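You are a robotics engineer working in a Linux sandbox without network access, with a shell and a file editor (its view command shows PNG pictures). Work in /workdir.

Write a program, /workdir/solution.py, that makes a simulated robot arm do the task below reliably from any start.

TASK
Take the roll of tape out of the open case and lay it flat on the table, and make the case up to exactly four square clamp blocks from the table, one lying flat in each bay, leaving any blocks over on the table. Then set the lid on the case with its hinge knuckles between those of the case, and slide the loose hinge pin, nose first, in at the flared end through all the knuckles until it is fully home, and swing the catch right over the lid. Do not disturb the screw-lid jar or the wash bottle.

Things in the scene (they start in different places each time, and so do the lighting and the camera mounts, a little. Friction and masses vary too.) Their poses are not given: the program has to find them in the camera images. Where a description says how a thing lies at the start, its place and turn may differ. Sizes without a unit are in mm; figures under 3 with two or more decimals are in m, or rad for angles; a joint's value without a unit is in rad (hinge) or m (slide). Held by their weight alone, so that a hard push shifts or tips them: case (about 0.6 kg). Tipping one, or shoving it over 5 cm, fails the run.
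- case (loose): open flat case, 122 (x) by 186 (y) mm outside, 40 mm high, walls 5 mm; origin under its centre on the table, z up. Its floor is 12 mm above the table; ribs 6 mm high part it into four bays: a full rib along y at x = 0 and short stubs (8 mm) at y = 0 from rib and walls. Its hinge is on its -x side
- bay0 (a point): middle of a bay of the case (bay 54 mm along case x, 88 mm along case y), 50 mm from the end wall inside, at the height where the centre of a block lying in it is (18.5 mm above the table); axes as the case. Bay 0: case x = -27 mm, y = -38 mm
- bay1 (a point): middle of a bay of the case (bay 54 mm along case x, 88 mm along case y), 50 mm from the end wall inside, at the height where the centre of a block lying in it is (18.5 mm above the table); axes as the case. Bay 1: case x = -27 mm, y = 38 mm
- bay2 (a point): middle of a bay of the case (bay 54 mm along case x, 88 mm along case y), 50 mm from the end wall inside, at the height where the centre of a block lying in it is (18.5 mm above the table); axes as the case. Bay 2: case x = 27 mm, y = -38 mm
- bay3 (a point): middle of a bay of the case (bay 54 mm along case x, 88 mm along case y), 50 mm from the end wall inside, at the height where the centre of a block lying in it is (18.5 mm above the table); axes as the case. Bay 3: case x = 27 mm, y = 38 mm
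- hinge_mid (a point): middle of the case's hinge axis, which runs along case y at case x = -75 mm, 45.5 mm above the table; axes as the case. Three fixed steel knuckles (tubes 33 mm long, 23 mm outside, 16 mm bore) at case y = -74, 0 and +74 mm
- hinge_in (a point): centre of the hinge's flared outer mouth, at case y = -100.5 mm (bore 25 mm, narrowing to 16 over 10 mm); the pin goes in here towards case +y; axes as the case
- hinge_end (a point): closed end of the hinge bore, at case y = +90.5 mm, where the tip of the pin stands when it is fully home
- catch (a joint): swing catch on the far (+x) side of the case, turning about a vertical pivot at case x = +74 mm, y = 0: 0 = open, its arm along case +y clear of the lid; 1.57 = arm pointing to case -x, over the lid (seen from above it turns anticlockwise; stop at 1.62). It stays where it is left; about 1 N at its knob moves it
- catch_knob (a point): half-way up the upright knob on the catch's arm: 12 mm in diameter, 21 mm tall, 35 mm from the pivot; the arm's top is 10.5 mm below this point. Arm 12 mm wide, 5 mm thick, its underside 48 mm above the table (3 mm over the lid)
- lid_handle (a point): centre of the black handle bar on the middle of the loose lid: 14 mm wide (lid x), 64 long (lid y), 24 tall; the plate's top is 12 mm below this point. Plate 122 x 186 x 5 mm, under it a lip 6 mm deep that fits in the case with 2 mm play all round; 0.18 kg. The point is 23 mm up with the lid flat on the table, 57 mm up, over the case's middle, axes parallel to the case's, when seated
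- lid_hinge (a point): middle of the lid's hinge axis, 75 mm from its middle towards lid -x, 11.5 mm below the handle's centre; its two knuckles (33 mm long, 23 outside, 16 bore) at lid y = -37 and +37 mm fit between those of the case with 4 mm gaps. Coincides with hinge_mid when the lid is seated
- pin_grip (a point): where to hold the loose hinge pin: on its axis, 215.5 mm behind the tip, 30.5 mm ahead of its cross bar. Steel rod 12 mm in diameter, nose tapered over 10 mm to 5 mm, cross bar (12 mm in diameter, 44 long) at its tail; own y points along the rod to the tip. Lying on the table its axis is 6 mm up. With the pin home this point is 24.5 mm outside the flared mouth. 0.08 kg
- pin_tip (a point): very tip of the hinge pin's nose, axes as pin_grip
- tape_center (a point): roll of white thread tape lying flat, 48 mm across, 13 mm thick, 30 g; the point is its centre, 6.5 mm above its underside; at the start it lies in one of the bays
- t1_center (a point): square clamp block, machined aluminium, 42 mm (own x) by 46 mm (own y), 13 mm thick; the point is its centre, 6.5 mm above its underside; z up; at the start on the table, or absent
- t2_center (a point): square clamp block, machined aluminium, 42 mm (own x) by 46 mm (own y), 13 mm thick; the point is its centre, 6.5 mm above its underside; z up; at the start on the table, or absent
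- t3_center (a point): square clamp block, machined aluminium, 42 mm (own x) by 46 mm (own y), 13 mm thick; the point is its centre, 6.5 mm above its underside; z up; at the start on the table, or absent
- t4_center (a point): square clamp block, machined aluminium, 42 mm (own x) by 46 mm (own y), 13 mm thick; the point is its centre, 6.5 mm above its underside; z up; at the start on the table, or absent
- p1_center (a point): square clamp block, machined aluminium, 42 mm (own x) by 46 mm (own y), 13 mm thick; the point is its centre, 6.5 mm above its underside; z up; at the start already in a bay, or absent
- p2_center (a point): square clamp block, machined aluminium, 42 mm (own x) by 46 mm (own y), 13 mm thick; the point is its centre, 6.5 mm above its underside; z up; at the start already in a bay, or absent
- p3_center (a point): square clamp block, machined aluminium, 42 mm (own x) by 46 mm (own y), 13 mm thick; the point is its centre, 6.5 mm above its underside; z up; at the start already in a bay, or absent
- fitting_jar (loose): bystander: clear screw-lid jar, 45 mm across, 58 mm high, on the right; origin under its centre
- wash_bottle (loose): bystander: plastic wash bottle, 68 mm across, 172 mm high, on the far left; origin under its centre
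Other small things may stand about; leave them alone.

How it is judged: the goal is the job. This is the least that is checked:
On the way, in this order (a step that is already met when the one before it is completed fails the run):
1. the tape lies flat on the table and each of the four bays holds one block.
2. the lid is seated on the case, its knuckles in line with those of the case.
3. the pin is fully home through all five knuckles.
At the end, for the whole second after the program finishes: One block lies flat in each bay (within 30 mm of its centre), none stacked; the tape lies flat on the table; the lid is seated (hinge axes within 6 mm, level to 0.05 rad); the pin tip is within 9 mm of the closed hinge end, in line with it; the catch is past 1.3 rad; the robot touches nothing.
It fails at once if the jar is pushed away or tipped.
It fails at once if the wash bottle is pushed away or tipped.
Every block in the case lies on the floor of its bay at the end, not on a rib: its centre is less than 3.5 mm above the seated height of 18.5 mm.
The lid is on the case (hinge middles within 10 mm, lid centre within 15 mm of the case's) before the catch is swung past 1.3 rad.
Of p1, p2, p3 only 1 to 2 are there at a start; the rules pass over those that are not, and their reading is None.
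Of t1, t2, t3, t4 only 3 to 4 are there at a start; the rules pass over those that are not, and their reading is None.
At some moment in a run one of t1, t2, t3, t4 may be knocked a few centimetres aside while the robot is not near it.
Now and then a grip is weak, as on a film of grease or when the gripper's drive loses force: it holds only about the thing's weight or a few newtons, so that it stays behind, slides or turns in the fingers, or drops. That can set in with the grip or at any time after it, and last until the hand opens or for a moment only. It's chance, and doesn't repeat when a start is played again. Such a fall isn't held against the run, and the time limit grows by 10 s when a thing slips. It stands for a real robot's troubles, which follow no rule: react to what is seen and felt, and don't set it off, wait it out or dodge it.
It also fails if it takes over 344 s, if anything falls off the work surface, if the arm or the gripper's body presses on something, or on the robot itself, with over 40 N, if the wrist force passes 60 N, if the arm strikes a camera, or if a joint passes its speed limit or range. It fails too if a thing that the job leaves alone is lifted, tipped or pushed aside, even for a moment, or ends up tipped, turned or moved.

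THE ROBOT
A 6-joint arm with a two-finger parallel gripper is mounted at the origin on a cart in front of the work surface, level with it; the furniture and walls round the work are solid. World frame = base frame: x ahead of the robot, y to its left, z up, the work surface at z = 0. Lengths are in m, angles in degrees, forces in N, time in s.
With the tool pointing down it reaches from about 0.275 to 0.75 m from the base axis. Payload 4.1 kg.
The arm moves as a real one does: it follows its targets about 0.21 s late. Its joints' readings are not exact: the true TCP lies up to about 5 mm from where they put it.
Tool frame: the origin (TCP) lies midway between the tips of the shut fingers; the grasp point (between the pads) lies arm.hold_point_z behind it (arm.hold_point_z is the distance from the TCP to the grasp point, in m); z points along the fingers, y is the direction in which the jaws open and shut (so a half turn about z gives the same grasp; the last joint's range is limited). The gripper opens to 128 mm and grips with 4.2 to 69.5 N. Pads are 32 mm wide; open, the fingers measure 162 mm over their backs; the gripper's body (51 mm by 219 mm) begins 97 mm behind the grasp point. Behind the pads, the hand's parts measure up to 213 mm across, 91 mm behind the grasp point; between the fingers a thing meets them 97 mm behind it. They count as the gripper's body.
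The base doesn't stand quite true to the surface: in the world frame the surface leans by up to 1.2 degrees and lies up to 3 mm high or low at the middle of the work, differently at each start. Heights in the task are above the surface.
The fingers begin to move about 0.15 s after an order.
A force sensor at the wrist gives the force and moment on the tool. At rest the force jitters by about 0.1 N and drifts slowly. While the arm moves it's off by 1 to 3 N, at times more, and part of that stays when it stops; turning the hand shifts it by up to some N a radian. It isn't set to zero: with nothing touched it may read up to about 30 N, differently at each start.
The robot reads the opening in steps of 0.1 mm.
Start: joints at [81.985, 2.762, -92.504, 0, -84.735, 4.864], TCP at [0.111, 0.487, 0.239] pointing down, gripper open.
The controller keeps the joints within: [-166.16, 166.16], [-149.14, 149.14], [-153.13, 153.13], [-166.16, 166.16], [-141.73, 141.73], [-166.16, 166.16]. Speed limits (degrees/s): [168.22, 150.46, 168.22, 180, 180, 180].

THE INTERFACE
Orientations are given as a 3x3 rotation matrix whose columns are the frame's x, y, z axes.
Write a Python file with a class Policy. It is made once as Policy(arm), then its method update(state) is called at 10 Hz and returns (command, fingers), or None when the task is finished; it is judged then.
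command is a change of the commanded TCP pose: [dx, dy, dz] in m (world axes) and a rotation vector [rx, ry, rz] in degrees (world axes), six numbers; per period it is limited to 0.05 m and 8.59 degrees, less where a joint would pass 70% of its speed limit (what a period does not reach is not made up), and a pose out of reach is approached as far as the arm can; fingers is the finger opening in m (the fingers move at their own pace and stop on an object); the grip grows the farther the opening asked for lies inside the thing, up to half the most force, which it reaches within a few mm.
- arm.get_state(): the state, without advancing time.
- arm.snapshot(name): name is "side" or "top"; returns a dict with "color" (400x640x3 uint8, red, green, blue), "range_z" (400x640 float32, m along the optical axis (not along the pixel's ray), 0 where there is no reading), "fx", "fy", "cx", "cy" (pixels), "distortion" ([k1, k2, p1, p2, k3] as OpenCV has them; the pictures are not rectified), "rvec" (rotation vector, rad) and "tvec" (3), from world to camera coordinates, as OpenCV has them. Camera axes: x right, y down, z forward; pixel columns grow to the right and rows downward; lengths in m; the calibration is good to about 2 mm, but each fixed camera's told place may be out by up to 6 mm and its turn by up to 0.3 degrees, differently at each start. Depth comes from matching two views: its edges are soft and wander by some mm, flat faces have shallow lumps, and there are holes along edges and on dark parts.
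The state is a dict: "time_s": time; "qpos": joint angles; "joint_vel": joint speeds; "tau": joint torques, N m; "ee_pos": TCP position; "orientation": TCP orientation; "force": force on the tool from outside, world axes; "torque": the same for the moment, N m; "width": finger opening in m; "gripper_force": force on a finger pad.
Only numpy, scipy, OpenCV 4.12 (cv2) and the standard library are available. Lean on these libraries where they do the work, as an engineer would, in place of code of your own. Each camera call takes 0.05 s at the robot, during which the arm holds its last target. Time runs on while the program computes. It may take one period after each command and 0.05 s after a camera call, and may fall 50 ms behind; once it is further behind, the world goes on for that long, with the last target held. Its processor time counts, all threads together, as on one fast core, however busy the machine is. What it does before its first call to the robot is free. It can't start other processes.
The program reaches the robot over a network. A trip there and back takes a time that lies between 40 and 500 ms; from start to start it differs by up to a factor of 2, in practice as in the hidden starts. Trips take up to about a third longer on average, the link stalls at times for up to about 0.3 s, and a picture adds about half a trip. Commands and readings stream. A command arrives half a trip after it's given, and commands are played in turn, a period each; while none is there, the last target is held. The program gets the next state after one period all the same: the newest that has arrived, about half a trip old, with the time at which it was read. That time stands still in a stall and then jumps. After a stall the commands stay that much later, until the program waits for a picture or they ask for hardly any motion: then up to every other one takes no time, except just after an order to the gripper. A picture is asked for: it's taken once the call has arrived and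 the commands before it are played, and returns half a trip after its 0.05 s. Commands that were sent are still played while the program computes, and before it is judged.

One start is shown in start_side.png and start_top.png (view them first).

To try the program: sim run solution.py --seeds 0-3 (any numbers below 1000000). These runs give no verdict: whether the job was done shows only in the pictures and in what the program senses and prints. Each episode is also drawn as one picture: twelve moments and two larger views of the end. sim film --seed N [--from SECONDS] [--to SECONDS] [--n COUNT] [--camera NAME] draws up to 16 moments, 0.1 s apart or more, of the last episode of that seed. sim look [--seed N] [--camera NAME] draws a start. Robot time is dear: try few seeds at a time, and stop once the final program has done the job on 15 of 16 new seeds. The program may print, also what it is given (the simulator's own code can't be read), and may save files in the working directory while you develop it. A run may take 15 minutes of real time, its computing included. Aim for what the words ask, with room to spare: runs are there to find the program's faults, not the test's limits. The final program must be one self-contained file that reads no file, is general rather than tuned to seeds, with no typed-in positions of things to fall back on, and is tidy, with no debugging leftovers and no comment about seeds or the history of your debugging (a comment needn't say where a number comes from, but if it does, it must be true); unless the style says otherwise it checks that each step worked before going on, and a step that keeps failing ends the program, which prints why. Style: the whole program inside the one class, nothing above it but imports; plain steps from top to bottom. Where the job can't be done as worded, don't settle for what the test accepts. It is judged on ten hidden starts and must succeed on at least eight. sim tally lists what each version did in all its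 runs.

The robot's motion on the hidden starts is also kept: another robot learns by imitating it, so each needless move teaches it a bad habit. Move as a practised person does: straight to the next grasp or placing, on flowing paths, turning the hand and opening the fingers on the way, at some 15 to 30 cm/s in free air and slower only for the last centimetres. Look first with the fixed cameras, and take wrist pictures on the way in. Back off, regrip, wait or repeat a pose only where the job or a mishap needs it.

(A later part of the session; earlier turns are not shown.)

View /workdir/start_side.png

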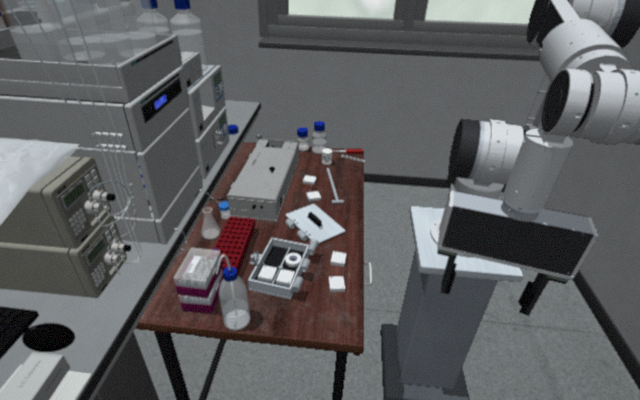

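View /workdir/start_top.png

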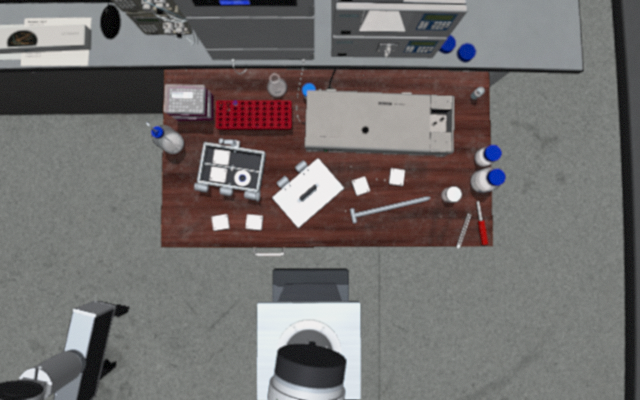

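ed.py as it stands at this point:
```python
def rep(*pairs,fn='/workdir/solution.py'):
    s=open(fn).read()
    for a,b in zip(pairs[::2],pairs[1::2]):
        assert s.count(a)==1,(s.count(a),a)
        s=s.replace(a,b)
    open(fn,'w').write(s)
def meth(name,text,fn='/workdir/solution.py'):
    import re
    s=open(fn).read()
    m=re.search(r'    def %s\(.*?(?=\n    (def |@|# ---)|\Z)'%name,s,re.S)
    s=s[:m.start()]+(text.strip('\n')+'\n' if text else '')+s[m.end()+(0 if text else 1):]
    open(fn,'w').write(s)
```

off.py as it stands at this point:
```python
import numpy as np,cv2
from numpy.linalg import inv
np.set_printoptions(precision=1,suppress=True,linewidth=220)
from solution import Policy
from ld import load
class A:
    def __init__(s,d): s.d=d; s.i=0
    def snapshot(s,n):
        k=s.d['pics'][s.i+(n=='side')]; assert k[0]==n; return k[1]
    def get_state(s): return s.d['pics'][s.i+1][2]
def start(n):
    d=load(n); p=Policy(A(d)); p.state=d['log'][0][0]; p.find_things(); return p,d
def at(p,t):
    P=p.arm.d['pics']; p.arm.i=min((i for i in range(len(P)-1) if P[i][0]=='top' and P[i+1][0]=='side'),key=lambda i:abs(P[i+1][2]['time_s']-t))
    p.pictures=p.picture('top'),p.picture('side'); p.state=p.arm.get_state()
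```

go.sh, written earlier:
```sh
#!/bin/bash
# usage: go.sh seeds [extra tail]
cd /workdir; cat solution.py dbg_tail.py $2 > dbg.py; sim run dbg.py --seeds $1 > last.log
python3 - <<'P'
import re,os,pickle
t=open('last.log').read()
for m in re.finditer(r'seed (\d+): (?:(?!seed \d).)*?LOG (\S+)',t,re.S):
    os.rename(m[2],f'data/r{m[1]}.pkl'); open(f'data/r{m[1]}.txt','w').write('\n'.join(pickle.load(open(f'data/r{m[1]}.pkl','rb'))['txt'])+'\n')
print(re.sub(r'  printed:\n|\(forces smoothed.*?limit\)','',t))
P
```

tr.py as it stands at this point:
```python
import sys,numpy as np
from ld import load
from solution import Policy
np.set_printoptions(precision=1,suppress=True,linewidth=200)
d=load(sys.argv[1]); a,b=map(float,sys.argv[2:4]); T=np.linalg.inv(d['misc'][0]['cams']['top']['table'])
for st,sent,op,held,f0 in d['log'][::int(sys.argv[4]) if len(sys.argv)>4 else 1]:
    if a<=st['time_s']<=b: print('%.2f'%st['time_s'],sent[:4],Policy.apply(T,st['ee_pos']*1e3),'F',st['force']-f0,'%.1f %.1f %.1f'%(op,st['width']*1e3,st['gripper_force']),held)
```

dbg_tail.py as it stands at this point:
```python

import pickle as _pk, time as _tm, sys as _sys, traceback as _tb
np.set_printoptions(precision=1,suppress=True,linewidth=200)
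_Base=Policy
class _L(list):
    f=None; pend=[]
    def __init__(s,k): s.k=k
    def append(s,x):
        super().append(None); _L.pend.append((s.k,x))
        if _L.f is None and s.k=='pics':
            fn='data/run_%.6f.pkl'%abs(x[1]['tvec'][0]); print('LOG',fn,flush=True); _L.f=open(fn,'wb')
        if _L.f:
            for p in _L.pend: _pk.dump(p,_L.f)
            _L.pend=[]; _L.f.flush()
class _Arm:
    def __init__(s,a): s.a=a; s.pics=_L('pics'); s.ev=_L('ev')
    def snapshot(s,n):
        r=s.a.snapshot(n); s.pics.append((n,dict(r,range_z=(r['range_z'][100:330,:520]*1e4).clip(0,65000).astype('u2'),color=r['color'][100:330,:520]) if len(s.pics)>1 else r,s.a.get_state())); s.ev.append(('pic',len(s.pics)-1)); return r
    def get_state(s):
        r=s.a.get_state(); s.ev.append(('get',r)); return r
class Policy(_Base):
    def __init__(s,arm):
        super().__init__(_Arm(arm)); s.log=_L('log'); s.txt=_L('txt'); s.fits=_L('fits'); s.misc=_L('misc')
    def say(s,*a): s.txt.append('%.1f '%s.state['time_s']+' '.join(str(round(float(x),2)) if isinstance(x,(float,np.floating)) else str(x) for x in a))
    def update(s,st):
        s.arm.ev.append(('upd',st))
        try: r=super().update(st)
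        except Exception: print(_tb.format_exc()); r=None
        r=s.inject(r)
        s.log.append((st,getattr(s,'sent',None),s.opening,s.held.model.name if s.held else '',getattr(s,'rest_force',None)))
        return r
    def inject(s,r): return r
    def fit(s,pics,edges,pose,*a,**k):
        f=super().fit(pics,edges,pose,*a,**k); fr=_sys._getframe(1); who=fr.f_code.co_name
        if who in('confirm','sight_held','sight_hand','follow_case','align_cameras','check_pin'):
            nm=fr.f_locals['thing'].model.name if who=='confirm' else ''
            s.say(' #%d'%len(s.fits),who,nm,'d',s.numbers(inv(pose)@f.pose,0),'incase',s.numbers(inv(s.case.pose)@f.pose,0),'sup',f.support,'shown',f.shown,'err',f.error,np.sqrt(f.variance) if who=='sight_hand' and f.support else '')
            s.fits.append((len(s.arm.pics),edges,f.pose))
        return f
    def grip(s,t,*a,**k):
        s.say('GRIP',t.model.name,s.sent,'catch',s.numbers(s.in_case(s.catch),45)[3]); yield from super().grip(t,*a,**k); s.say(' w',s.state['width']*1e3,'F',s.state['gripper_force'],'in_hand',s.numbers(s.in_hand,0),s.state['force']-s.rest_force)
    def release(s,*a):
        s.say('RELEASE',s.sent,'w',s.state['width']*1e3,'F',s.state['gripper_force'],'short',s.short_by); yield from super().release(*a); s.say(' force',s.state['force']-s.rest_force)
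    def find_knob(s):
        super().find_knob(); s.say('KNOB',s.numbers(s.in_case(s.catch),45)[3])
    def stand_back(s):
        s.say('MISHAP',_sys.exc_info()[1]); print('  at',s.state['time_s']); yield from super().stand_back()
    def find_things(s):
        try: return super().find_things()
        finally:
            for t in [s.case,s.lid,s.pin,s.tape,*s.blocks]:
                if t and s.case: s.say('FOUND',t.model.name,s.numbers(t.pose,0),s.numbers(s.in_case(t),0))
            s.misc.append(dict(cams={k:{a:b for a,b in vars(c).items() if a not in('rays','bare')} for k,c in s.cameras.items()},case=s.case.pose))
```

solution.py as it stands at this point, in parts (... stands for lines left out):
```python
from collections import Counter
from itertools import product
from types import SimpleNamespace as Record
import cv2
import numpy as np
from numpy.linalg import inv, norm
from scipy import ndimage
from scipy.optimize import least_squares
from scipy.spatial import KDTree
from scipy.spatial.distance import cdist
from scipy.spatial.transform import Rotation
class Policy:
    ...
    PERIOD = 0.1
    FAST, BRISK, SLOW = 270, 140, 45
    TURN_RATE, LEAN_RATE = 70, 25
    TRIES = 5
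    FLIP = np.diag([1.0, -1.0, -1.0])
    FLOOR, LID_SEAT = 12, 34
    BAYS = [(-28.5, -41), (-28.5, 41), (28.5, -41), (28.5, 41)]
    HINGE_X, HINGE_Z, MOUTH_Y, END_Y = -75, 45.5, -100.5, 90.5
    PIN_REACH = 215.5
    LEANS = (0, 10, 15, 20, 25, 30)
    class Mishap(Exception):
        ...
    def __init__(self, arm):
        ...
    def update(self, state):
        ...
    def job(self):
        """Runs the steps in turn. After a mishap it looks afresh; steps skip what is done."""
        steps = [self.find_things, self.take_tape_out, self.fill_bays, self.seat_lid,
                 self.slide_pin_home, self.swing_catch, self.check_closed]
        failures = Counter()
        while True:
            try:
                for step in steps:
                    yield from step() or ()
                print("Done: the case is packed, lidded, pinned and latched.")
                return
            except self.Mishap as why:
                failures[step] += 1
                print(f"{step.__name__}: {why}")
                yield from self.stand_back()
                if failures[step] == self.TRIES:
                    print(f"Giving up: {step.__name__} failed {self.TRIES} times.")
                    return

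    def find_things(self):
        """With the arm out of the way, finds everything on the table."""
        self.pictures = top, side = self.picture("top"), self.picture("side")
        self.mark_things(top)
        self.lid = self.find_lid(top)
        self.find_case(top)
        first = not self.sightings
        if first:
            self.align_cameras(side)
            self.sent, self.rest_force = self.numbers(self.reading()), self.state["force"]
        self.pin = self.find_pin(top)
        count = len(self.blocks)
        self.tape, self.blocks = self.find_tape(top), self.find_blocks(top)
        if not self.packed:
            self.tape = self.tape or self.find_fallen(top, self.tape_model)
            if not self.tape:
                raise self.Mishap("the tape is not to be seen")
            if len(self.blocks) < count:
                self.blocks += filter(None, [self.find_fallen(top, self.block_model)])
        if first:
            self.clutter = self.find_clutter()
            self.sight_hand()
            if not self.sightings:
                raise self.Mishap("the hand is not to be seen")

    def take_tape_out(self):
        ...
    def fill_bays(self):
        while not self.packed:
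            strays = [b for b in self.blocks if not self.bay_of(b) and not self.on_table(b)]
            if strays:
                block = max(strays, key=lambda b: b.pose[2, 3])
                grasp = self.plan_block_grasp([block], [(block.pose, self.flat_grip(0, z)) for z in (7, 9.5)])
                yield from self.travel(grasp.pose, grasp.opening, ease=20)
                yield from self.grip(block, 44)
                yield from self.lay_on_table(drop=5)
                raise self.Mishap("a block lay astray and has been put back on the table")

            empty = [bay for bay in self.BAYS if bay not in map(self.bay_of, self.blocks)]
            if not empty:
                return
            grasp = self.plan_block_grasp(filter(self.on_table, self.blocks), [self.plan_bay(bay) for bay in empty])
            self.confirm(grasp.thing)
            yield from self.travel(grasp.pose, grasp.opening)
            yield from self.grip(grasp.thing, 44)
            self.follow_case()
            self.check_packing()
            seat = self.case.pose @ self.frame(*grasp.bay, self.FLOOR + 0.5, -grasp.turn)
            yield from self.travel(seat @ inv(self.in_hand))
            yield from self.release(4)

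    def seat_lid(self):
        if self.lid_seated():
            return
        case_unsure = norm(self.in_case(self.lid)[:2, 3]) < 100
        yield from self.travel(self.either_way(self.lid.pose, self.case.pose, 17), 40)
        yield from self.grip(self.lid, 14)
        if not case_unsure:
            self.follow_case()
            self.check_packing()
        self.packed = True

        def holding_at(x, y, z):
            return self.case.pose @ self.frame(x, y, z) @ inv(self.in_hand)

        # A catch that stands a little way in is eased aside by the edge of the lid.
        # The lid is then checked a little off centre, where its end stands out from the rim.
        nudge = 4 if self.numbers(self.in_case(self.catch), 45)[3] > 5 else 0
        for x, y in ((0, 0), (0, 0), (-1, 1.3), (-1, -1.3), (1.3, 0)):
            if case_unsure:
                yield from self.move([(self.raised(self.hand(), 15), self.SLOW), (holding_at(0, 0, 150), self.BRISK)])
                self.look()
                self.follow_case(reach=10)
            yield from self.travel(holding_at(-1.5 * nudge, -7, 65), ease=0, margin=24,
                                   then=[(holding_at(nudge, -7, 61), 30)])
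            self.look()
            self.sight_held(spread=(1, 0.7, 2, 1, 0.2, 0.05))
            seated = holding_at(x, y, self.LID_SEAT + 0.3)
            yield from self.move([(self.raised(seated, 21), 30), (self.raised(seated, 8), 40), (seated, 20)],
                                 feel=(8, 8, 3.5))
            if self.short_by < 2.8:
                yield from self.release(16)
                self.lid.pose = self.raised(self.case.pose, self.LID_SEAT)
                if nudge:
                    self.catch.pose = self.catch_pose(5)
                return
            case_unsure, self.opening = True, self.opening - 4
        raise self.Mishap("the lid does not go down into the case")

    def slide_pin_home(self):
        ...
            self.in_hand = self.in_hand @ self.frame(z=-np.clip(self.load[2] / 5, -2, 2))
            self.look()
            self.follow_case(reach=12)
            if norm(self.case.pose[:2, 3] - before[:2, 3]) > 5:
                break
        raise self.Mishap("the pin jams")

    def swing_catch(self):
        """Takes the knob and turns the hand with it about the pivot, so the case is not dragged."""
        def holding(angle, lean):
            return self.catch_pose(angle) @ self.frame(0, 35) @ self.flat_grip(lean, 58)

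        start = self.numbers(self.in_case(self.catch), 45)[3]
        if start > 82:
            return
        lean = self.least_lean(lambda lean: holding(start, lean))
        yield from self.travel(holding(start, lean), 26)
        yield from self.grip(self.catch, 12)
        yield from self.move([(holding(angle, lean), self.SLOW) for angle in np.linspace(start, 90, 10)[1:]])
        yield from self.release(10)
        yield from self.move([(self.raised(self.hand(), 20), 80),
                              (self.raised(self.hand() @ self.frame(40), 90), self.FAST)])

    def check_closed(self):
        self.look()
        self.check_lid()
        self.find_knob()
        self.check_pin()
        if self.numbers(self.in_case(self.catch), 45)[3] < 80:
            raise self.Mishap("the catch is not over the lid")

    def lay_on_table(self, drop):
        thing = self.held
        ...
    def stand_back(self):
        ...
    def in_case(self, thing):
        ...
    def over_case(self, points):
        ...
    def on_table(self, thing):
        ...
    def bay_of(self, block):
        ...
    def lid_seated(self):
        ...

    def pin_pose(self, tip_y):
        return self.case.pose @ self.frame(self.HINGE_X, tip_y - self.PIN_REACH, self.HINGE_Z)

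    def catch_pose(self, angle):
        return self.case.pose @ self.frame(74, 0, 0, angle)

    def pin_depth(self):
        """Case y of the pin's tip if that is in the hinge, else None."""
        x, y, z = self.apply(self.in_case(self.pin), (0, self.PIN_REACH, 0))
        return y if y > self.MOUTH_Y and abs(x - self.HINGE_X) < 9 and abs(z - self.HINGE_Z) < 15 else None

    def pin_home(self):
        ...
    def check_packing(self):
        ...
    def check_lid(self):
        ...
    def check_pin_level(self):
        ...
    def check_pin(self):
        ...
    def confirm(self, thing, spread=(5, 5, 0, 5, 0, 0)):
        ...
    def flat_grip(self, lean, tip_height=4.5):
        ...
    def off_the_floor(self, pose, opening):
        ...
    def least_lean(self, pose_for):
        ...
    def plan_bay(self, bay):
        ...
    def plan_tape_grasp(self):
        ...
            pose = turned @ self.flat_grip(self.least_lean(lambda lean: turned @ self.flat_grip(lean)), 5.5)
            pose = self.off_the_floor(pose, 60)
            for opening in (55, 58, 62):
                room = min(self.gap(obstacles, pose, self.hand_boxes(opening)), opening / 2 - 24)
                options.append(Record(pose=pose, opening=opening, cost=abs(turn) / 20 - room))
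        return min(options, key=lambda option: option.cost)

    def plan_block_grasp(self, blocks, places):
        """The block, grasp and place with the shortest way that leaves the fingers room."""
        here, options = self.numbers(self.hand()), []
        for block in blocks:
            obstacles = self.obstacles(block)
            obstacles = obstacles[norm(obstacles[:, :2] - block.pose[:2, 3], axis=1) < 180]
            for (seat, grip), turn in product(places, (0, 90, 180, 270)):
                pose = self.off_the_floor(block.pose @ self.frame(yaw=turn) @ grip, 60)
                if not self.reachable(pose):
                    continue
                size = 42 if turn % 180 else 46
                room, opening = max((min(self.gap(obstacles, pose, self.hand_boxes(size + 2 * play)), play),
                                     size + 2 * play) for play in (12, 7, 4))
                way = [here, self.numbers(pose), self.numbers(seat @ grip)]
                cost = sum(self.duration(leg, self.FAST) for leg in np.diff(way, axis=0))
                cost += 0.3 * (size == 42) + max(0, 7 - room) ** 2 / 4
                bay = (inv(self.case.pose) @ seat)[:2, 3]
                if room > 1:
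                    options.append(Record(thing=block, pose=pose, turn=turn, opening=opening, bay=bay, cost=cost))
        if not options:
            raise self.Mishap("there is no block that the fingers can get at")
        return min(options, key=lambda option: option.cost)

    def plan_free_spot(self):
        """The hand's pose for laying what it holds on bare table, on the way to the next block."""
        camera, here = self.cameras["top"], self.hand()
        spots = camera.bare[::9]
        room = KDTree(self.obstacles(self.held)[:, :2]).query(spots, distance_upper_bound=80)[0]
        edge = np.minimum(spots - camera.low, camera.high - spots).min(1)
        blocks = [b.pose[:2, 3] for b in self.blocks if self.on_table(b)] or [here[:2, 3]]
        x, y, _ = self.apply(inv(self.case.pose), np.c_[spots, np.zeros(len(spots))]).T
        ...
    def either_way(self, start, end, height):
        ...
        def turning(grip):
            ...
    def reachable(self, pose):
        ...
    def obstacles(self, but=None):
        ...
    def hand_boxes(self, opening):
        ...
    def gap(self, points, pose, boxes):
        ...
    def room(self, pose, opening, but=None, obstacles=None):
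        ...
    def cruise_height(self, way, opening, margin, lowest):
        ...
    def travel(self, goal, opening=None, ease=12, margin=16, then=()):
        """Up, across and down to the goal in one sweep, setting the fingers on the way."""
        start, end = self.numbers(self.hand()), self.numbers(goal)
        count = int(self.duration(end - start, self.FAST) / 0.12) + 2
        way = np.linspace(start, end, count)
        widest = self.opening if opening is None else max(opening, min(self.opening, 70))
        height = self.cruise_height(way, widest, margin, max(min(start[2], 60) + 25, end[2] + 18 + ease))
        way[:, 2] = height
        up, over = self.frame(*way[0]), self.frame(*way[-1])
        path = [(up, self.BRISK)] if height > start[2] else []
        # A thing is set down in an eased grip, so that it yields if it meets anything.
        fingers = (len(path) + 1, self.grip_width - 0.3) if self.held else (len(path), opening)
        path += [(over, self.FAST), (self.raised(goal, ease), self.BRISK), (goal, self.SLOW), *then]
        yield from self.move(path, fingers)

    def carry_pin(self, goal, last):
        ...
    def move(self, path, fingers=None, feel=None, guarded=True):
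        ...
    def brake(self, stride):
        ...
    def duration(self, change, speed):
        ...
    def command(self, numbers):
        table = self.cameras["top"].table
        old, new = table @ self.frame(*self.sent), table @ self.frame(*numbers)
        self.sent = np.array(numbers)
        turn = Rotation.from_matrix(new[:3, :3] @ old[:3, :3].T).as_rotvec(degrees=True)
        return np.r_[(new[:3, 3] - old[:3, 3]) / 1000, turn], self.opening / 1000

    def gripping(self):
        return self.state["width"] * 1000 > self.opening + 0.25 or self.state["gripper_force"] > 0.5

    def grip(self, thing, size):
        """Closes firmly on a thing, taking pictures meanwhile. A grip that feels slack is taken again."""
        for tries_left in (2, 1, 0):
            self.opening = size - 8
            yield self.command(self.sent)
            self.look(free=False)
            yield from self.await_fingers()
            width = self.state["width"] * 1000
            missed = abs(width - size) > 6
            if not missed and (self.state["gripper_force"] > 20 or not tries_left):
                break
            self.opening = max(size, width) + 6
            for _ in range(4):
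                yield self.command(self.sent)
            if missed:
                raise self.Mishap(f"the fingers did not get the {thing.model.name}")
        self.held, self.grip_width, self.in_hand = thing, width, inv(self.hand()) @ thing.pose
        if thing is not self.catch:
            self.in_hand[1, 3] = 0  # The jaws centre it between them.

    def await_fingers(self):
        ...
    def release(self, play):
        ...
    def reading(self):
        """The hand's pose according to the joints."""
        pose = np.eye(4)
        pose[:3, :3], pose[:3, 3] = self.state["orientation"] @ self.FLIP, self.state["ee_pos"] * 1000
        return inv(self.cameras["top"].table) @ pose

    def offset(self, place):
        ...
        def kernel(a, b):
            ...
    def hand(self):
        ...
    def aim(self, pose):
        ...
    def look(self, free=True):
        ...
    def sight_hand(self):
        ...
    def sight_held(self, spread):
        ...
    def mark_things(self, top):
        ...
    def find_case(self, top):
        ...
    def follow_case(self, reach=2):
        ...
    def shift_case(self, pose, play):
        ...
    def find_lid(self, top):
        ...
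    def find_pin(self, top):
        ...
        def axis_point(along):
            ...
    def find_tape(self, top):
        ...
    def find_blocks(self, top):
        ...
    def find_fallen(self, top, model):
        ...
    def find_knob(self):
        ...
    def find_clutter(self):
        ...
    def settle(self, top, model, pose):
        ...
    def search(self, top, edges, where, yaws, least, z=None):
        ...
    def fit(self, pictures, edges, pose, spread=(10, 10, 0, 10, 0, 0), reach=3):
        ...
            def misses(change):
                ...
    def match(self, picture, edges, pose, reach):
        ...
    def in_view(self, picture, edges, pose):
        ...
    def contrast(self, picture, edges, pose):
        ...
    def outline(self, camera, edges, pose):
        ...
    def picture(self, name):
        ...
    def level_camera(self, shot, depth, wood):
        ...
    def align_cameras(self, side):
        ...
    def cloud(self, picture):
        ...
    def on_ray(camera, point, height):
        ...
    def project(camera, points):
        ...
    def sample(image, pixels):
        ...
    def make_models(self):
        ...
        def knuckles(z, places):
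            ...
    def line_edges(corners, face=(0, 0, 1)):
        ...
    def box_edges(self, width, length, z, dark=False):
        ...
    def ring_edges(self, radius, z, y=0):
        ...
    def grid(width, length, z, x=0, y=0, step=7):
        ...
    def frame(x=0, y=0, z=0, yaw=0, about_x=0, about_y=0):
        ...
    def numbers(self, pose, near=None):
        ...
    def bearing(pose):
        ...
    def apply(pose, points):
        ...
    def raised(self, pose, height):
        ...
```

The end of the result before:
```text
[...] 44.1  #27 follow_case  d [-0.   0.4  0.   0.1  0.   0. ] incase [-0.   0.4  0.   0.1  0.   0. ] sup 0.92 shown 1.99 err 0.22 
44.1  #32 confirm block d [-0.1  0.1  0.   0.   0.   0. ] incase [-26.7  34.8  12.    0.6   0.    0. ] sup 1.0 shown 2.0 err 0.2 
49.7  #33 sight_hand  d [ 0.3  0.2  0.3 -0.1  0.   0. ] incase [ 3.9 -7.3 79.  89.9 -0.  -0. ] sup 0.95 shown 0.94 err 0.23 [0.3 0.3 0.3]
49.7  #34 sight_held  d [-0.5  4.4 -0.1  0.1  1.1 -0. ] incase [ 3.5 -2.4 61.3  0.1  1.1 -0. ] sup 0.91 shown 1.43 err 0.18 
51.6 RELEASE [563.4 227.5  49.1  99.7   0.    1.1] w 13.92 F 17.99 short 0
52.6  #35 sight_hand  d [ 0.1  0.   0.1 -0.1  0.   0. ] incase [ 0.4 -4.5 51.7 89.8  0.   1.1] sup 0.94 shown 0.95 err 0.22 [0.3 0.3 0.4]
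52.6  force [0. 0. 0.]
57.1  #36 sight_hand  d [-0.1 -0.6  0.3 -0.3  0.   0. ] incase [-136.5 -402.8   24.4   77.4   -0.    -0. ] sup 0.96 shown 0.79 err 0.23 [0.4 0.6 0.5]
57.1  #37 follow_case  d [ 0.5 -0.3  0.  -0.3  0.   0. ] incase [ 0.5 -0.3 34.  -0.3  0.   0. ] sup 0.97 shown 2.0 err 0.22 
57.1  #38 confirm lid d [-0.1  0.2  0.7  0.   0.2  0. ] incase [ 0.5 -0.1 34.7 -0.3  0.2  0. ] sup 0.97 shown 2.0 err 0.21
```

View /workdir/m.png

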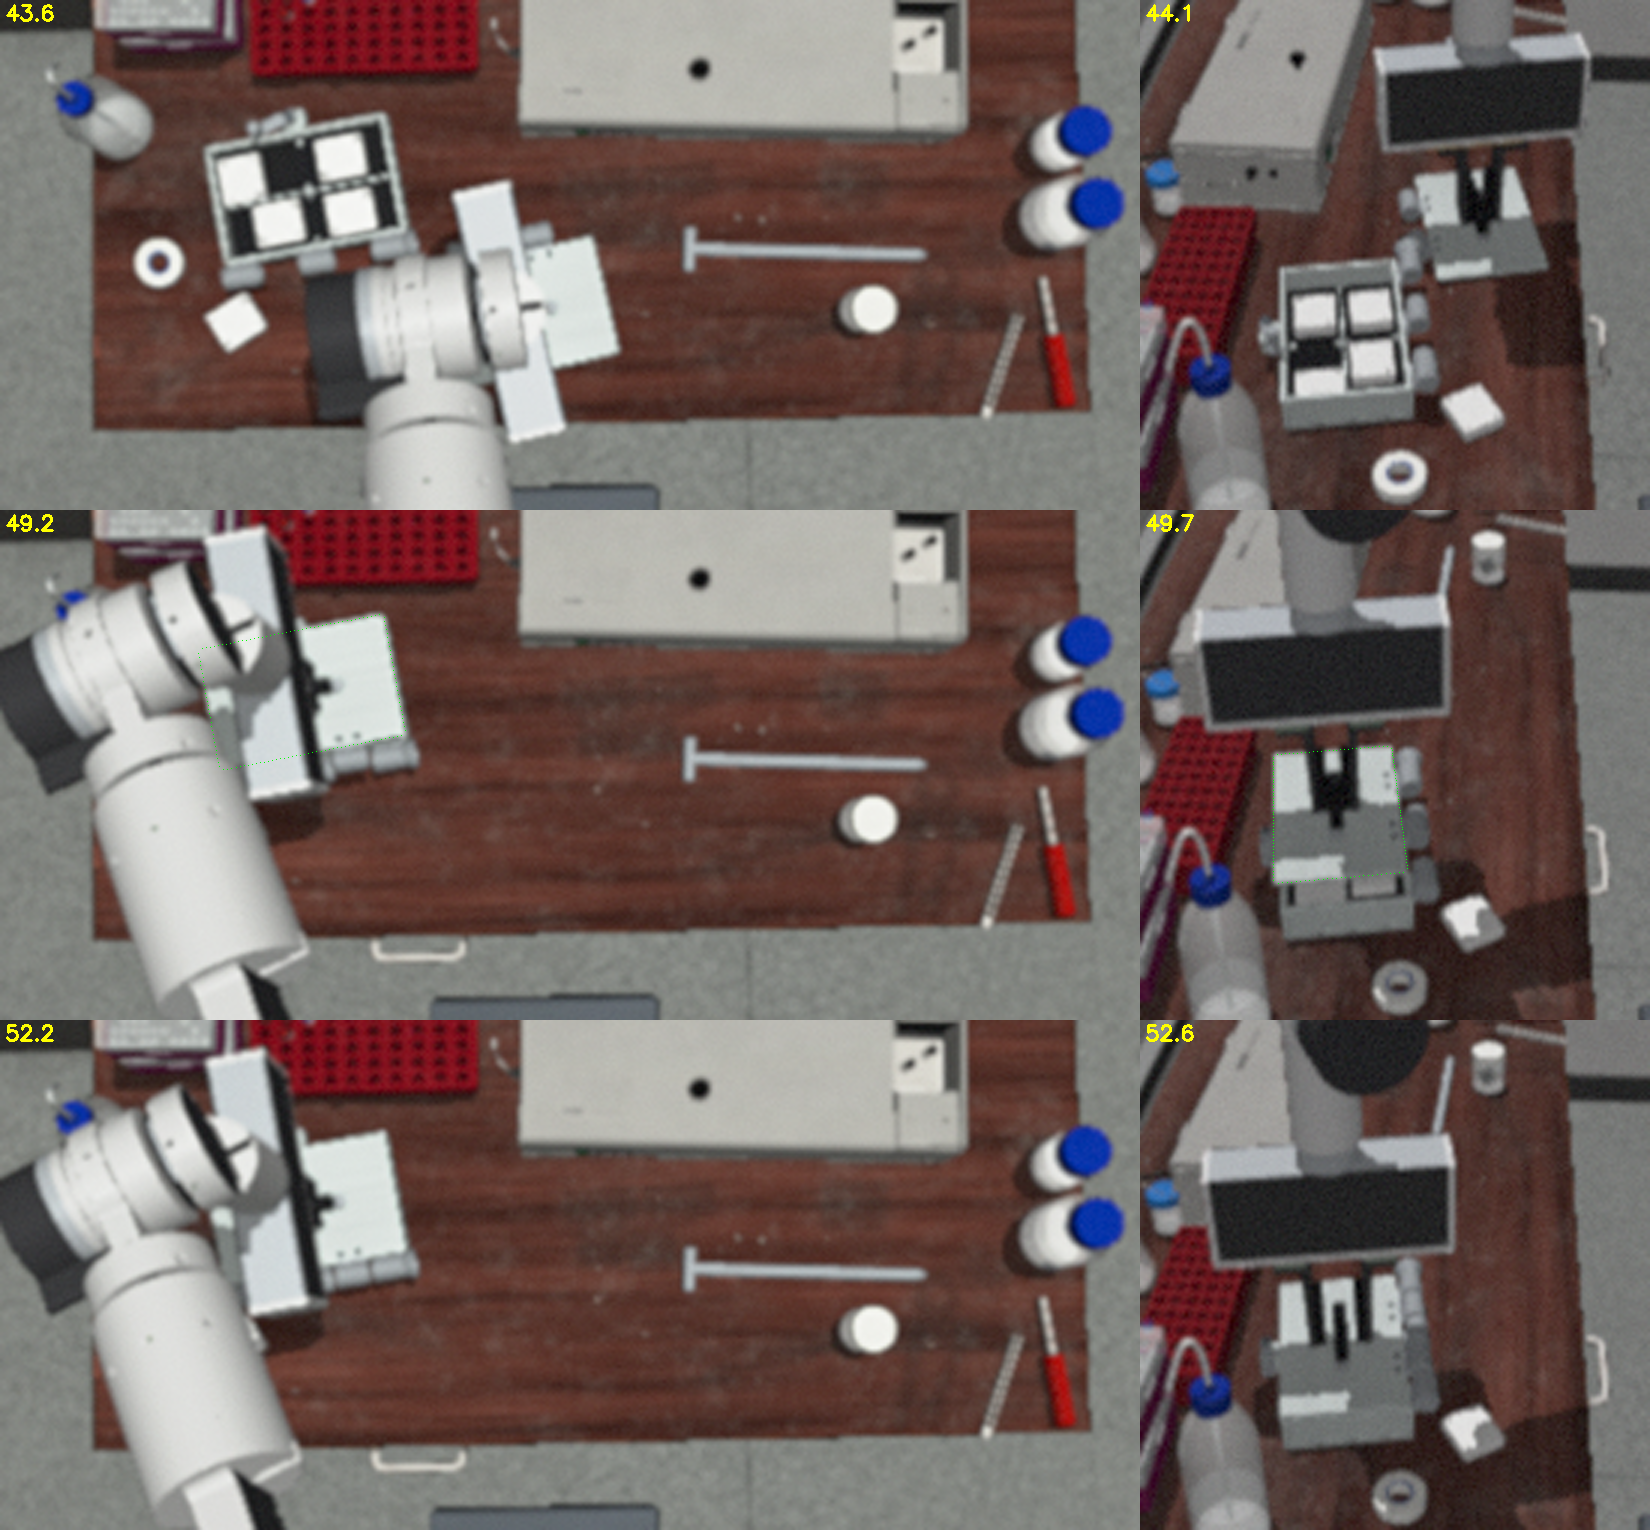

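```bash
cd /workdir; python3 - <<'E'
from ed import *
meth('swing_catch','''
    def swing_catch(self):
        """Takes the knob and turns the hand with it about the pivot, so the case is not dragged."""
        def arc(skew):
            return [self.catch_pose(angle) @ self.frame(0, 35, 59, skew)
                    for angle in np.linspace(self.catch_angle(), 90, 10)]

        def cost(skew):
            room = min(self.gap(self.clutter, pose, [self.body]) for pose in arc(skew)[::2])
            return abs(self.numbers(arc(skew)[0])[3] - self.sent[3]) + 30 * max(0, 20 - room)

        if self.catch_angle() > 80:
            return
        start, *swing = arc(min((0, 15, 30, 45, 60), key=cost))
        yield from self.travel(start, 26)
        yield from self.grip(self.catch, 12)
        yield from self.move([(pose, 35) for pose in swing], (0, self.eased_grip), feel=(20, 20, 20))
        yield from self.release(10)
        clear = self.frame(*self.case.pose[:3, :3] @ (-30, 0, 80)) @ self.hand()
        yield from self.move([(self.raised(self.hand(), 30), 100), (clear, self.BRISK)])
''')
rep('''    def pin_depth(self):''','''    def catch_angle(self):
        return self.numbers(self.in_case(self.catch), 45)[3]

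    def pin_depth(self):''',
'if self.numbers(self.in_case(self.catch), 45)[3] < 80','if self.catch_angle() <= 80',
'if self.numbers(self.in_case(self.catch), 45)[3] > 5','if self.catch_angle() > 5',
'self.grip_width - 0.3','self.eased_grip','self.held, self.grip_width, self.in_hand = thing, width,','self.held, self.eased_grip, self.in_hand = thing, width - 0.2,',
'self.LID_SEAT + 0.3','self.LID_SEAT + 0.7',
'''        table = self.cameras["top"].table
        old, new = table @ self.frame(*self.sent), table @''','''        old, new = self.table @ self.frame(*self.sent), self.table @''',
'inv(self.cameras["top"].table) @ pose','inv(self.table) @ pose',
'''            self.align_cameras(side)
''','''            self.align_cameras(side)
            self.table = self.frame(*np.mean([self.numbers(c.table, 0) for c in self.cameras.values()], axis=0))
''','self.opening + 0.25 or','self.opening + 0.15 or')
meth('plan_block_grasp','''
    def plan_block_grasp(self, blocks, places):
        """The block, grasp and place with the shortest way that leaves the fingers room."""
        here, best = self.numbers(self.hand()), Record(cost=np.inf)
        for block in blocks:
            obstacles = self.obstacles(block)
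            obstacles = obstacles[norm(obstacles[:, :2] - block.pose[:2, 3], axis=1) < 180]
            for (seat, grip), turn in product(places, (0, 180, 90, 270)):
                centred = block.pose @ self.frame(yaw=turn)
                size = 42 if turn % 180 else 46
                way = [here, self.numbers(centred @ grip), self.numbers(seat @ grip)]
                time = sum(self.duration(leg, self.FAST) for leg in np.diff(way, axis=0)) + 0.3 * (size == 42)
                for shift, play in product((0, -4, 4), (12, 7, 4)):
                    if time + abs(shift) / 10 > best.cost or not self.reachable(centred @ grip):
                        break
                    opening = size + 2 * play
                    pose = self.off_the_floor(centred @ self.frame(shift) @ grip, opening)
                    room = min(self.gap(obstacles, pose, self.hand_boxes(opening)), play)
                    cost = time + abs(shift) / 10 + max(0, 6 - room) ** 2 / 3
                    if room > 1 and cost < best.cost:
                        best = Record(thing=block, pose=pose, opening=opening, turn=turn, cost=cost,
                                      bay=(inv(self.case.pose) @ seat)[:2, 3])
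        if best.cost == np.inf:
            raise self.Mishap("there is no block that the fingers can get at")
        return best
''')
rep("d['misc'][0]['cams']['top']['table']","d['misc'][0].get('table',d['misc'][0]['cams']['top']['table'])",fn='tr.py')
rep("case=s.case.pose))","case=s.case.pose,table=s.table))",fn='dbg_tail.py')
E
python3 - <<'E'
from off import *
from scipy.optimize import least_squares
d=load(9102)
L=[l[0] for l in d['log']]
for a,b in ((15,27),(49,56)):
    S=[s for s in L if a<s['time_s']<b]; q=np.array([s['qpos'] for s in S]); print(q.min(0),q.max(0),abs(np.array([s['joint_vel'] for s in S])).max(0))
def res(x):
    o=[]
    for s in L[::5]:
        q=np.radians(s['qpos']); w=s['ee_pos']-x[0]*s['orientation'][:,2]; c,n=np.cos(q[0]),np.sin(q[0]); a=q[1]-q[2]
        o+=[c*w[0]+n*w[1]-(x[1]+x[2]*np.sin(q[1])+x[3]*np.sin(a)-x[4]*np.cos(a)), w[2]-(x[5]+x[2]*np.cos(q[1])+x[3]*np.cos(a)+x[4]*np.sin(a)), -n*w[0]+c*w[1]-x[6]]
    return o
r=least_squares(res,[.42,0,.4,.4,0,.3,-.04]); print(r.x*1e3,abs(r.fun).max())
E
time ./go.sh 5-8; grep -h "MISHAP\|held\|KNOB\|check_pin\|confirm lid" data/r[5-8].txt
```

```text
[  11.9   11.2 -106.2  -29.8  -76.5  -13.9] [ 59.4  35.6 -85.    1.1 -39.4 128.9] [34.7 31.1 30.8 45.  43.4 97.7]
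[  22.5    7.8 -108.4  -32.4  -65.4  -57.7] [  38.4   19.7 -102.7    6.4  -31.5   64.4] [ 23.   20.5  13.3  62.5  36.7 123.3]
[410.7  43.5 367.5 435.2   0.5 310.7 -39.9] 0.017527585859755
seed 5: ran (74.08 s, 0.57 s of it while the program computed)
  peaks : {'wrist_N': 12.97, 'joint_speed': 0.53}
    LOG data/run_0.011919.pkl
    Done: the case is packed, lidded, pinned and latched.
seed 6: ran (80.36 s, 0.98 s of it while the program computed)
  peaks : {'wrist_N': 13.12, 'joint_speed': 0.35}
    LOG data/run_0.040524.pkl
    fill_bays: the block is not where it was left
      at 18.6583
    Done: the case is packed, lidded, pinned and latched.
seed 7: ran (63.41 s, 0.65 s of it while the program computed)
  peaks : {'wrist_N': 14.23, 'joint_speed': 0.37}
    LOG data/run_0.035693.pkl
    Done: the case is packed, lidded, pinned and latched.
seed 8: ran (67.65 s, 0.62 s of it while the program computed)
  peaks : {'wrist_N': 20.55, 'joint_speed': 0.52}
    LOG data/run_0.015562.pkl
    Done: the case is packed, lidded, pinned and latched.
seed 5 drawn, picture: /workdir/pics/film_29_5.png
seed 6 drawn, picture: /workdir/pics/film_29_6.png
seed 7 drawn, picture: /workdir/pics/film_29_7.png
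seed 8 drawn, picture: /workdir/pics/film_29_8.png
4 run

41.9  #35 sight_held  d [ 0.1 -0.4 -0.9 -0.4 -0.   0. ] incase [ 4.  -7.6 60.  -0.4 -0.   0. ] sup 0.89 shown 1.43 err 0.27 
49.2  #39 confirm lid d [-0.   0.  -0.   0.   0.   0.1] incase [ 0.   0.4 34.   0.1  0.   0.1] sup 0.97 shown 2.0 err 0.14 
56.2  #42 sight_held  d [ 0.8  0.   0.  -0.3  0.   0. ] incase [ -74.2 -330.2   45.    -0.3   -0.    -0. ] sup 0.98 shown 0.95 err 0.18 
62.7  #45 check_pin  d [-0.6  2.   0.   0.   0.   0. ] incase [ -75.6 -123.4   45.4    0.    -0.     0. ] sup 1.0 shown 0.69 err 0.13 
72.6  #50 confirm lid d [ 0.  -0.3 -0.5 -0.1 -0.2  0.3] incase [ 0.1  0.7 33.5 -0.  -0.2  0.3] sup 0.94 shown 1.49 err 0.16 
72.6 KNOB 89.63
72.6  #52 check_pin  d [ 0.3 -0.2  0.   0.   0.   0. ] incase [ -75.3 -123.7   45.4    0.    -0.     0. ] sup 1.0 shown 1.0 err 0.09 
18.7 MISHAP the block is not where it was left
49.8  #36 sight_held  d [ 0.9  1.   0.5  0.   0.2 -0. ] incase [ 4.7 -6.2 61.5  0.   0.2 -0. ] sup 0.98 shown 1.5 err 0.18 
57.4  #40 confirm lid d [-0.   0.   0.2 -0.  -0.1  0.2] incase [ 0.3 -0.5 34.2 -0.  -0.1  0.2] sup 0.98 shown 2.0 err 0.17 
62.5  #43 sight_held  d [ 1.5 -0.1  0.   0.2  0.   0. ] incase [ -73.5 -330.9   44.9    0.2    0.     0. ] sup 0.99 shown 0.96 err 0.07 
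69.0  #46 check_pin  d [-0.9  1.6  0.   0.   0.   0. ] incase [ -76.1 -123.5   45.1    0.     0.     0. ] sup 1.0 shown 0.73 err 0.09 
78.8  #51 confirm lid d [ 0.  -0.  -0.3 -0.1 -0.4  0.3] incase [ 1.5 -0.3 33.7 -0.4 -0.4  0.3] sup 0.9 shown 1.74 err 0.19 
78.8 KNOB 92.0
78.8  #53 check_pin  d [3.  0.1 0.  0.  0.  0. ] incase [ -73.1 -123.4   45.1    0.     0.     0. ] sup 1.0 shown 1.0 err 0.13 
31.5  #28 sight_held  d [ 0.7  0.9 -0.8 -0.1 -0.   0. ] incase [ 0.4 -6.1 60.6 -0.1 -0.   0. ] sup 0.97 shown 1.41 err 0.16 
39.2  #32 confirm lid d [-0.1  0.   0.3 -0.  -0.2  0. ] incase [-0.  -0.  34.3  0.1 -0.2  0. ] sup 0.97 shown 2.0 err 0.16 
44.3  #35 sight_held  d [2.1 0.2 0.  0.4 0.  0. ] incase [ -73.  -330.7   44.8    0.4    0.     0. ] sup 0.98 shown 1.05 err 0.12 
50.7  #38 check_pin  d [ 0.1  0.7  0.   0.   0.  -0. ] incase [ -74.8 -124.6   45.5    0.    -0.    -0. ] sup 1.0 shown 0.62 err 0.09 
61.9  #43 confirm lid d [-0.  -0.1  0.1 -0.1 -0.3  0.2] incase [ 0.4 -0.3 34.1  0.1 -0.3  0.2] sup 0.87 shown 1.58 err 0.22 
61.9 KNOB 87.49
61.9  #45 check_pin  d [ 0.9 -0.3 -0.   0.   0.  -0. ] incase [ -73.9 -124.9   45.5    0.    -0.    -0. ] sup 1.0 shown 1.0 err 0.09 
38.7  #34 sight_held  d [-0.6  0.  -1.  -0.3 -0.1  0. ] incase [-0.8 -7.2 60.2 -0.3 -0.1  0. ] sup 0.97 shown 1.41 err 0.21 
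46.2  #38 confirm lid d [-0.   0.1  0.2  0.   0.2  0. ] incase [-0.4  0.2 34.2  0.1  0.2  0. ] sup 0.96 shown 2.0 err 0.18 
51.0  #41 sight_held  d [ 0.2  0.3  0.  -0.2  0.   0. ] incase [ -74.6 -330.6   45.1   -0.2    0.     0. ] sup 0.98 shown 1.15 err 0.14 
57.1  #44 check_pin  d [-0.2  1.6  0.   0.   0.  -0. ] incase [ -74.9 -123.9   45.7    0.     0.    -0. ] sup 1.0 shown 0.54 err 0.05 
66.2  #49 confirm lid d [-0.   0.2  0.5 -0.   0.1  0.1] incase [-0.2  0.7 34.5 -0.1  0.1  0.1] sup 0.96 shown 1.72 err 0.21 
66.2 KNOB 95.9
66.2  #51 check_pin  d [-0.4  1.5  0.   0.   0.  -0. ] incase [ -75.  -123.9   45.7    0.     0.    -0. ] sup 1.0 shown 1.0 err 0.08 

real	5m16.494s
user	0m1.253s
sys	0m0.661s
```

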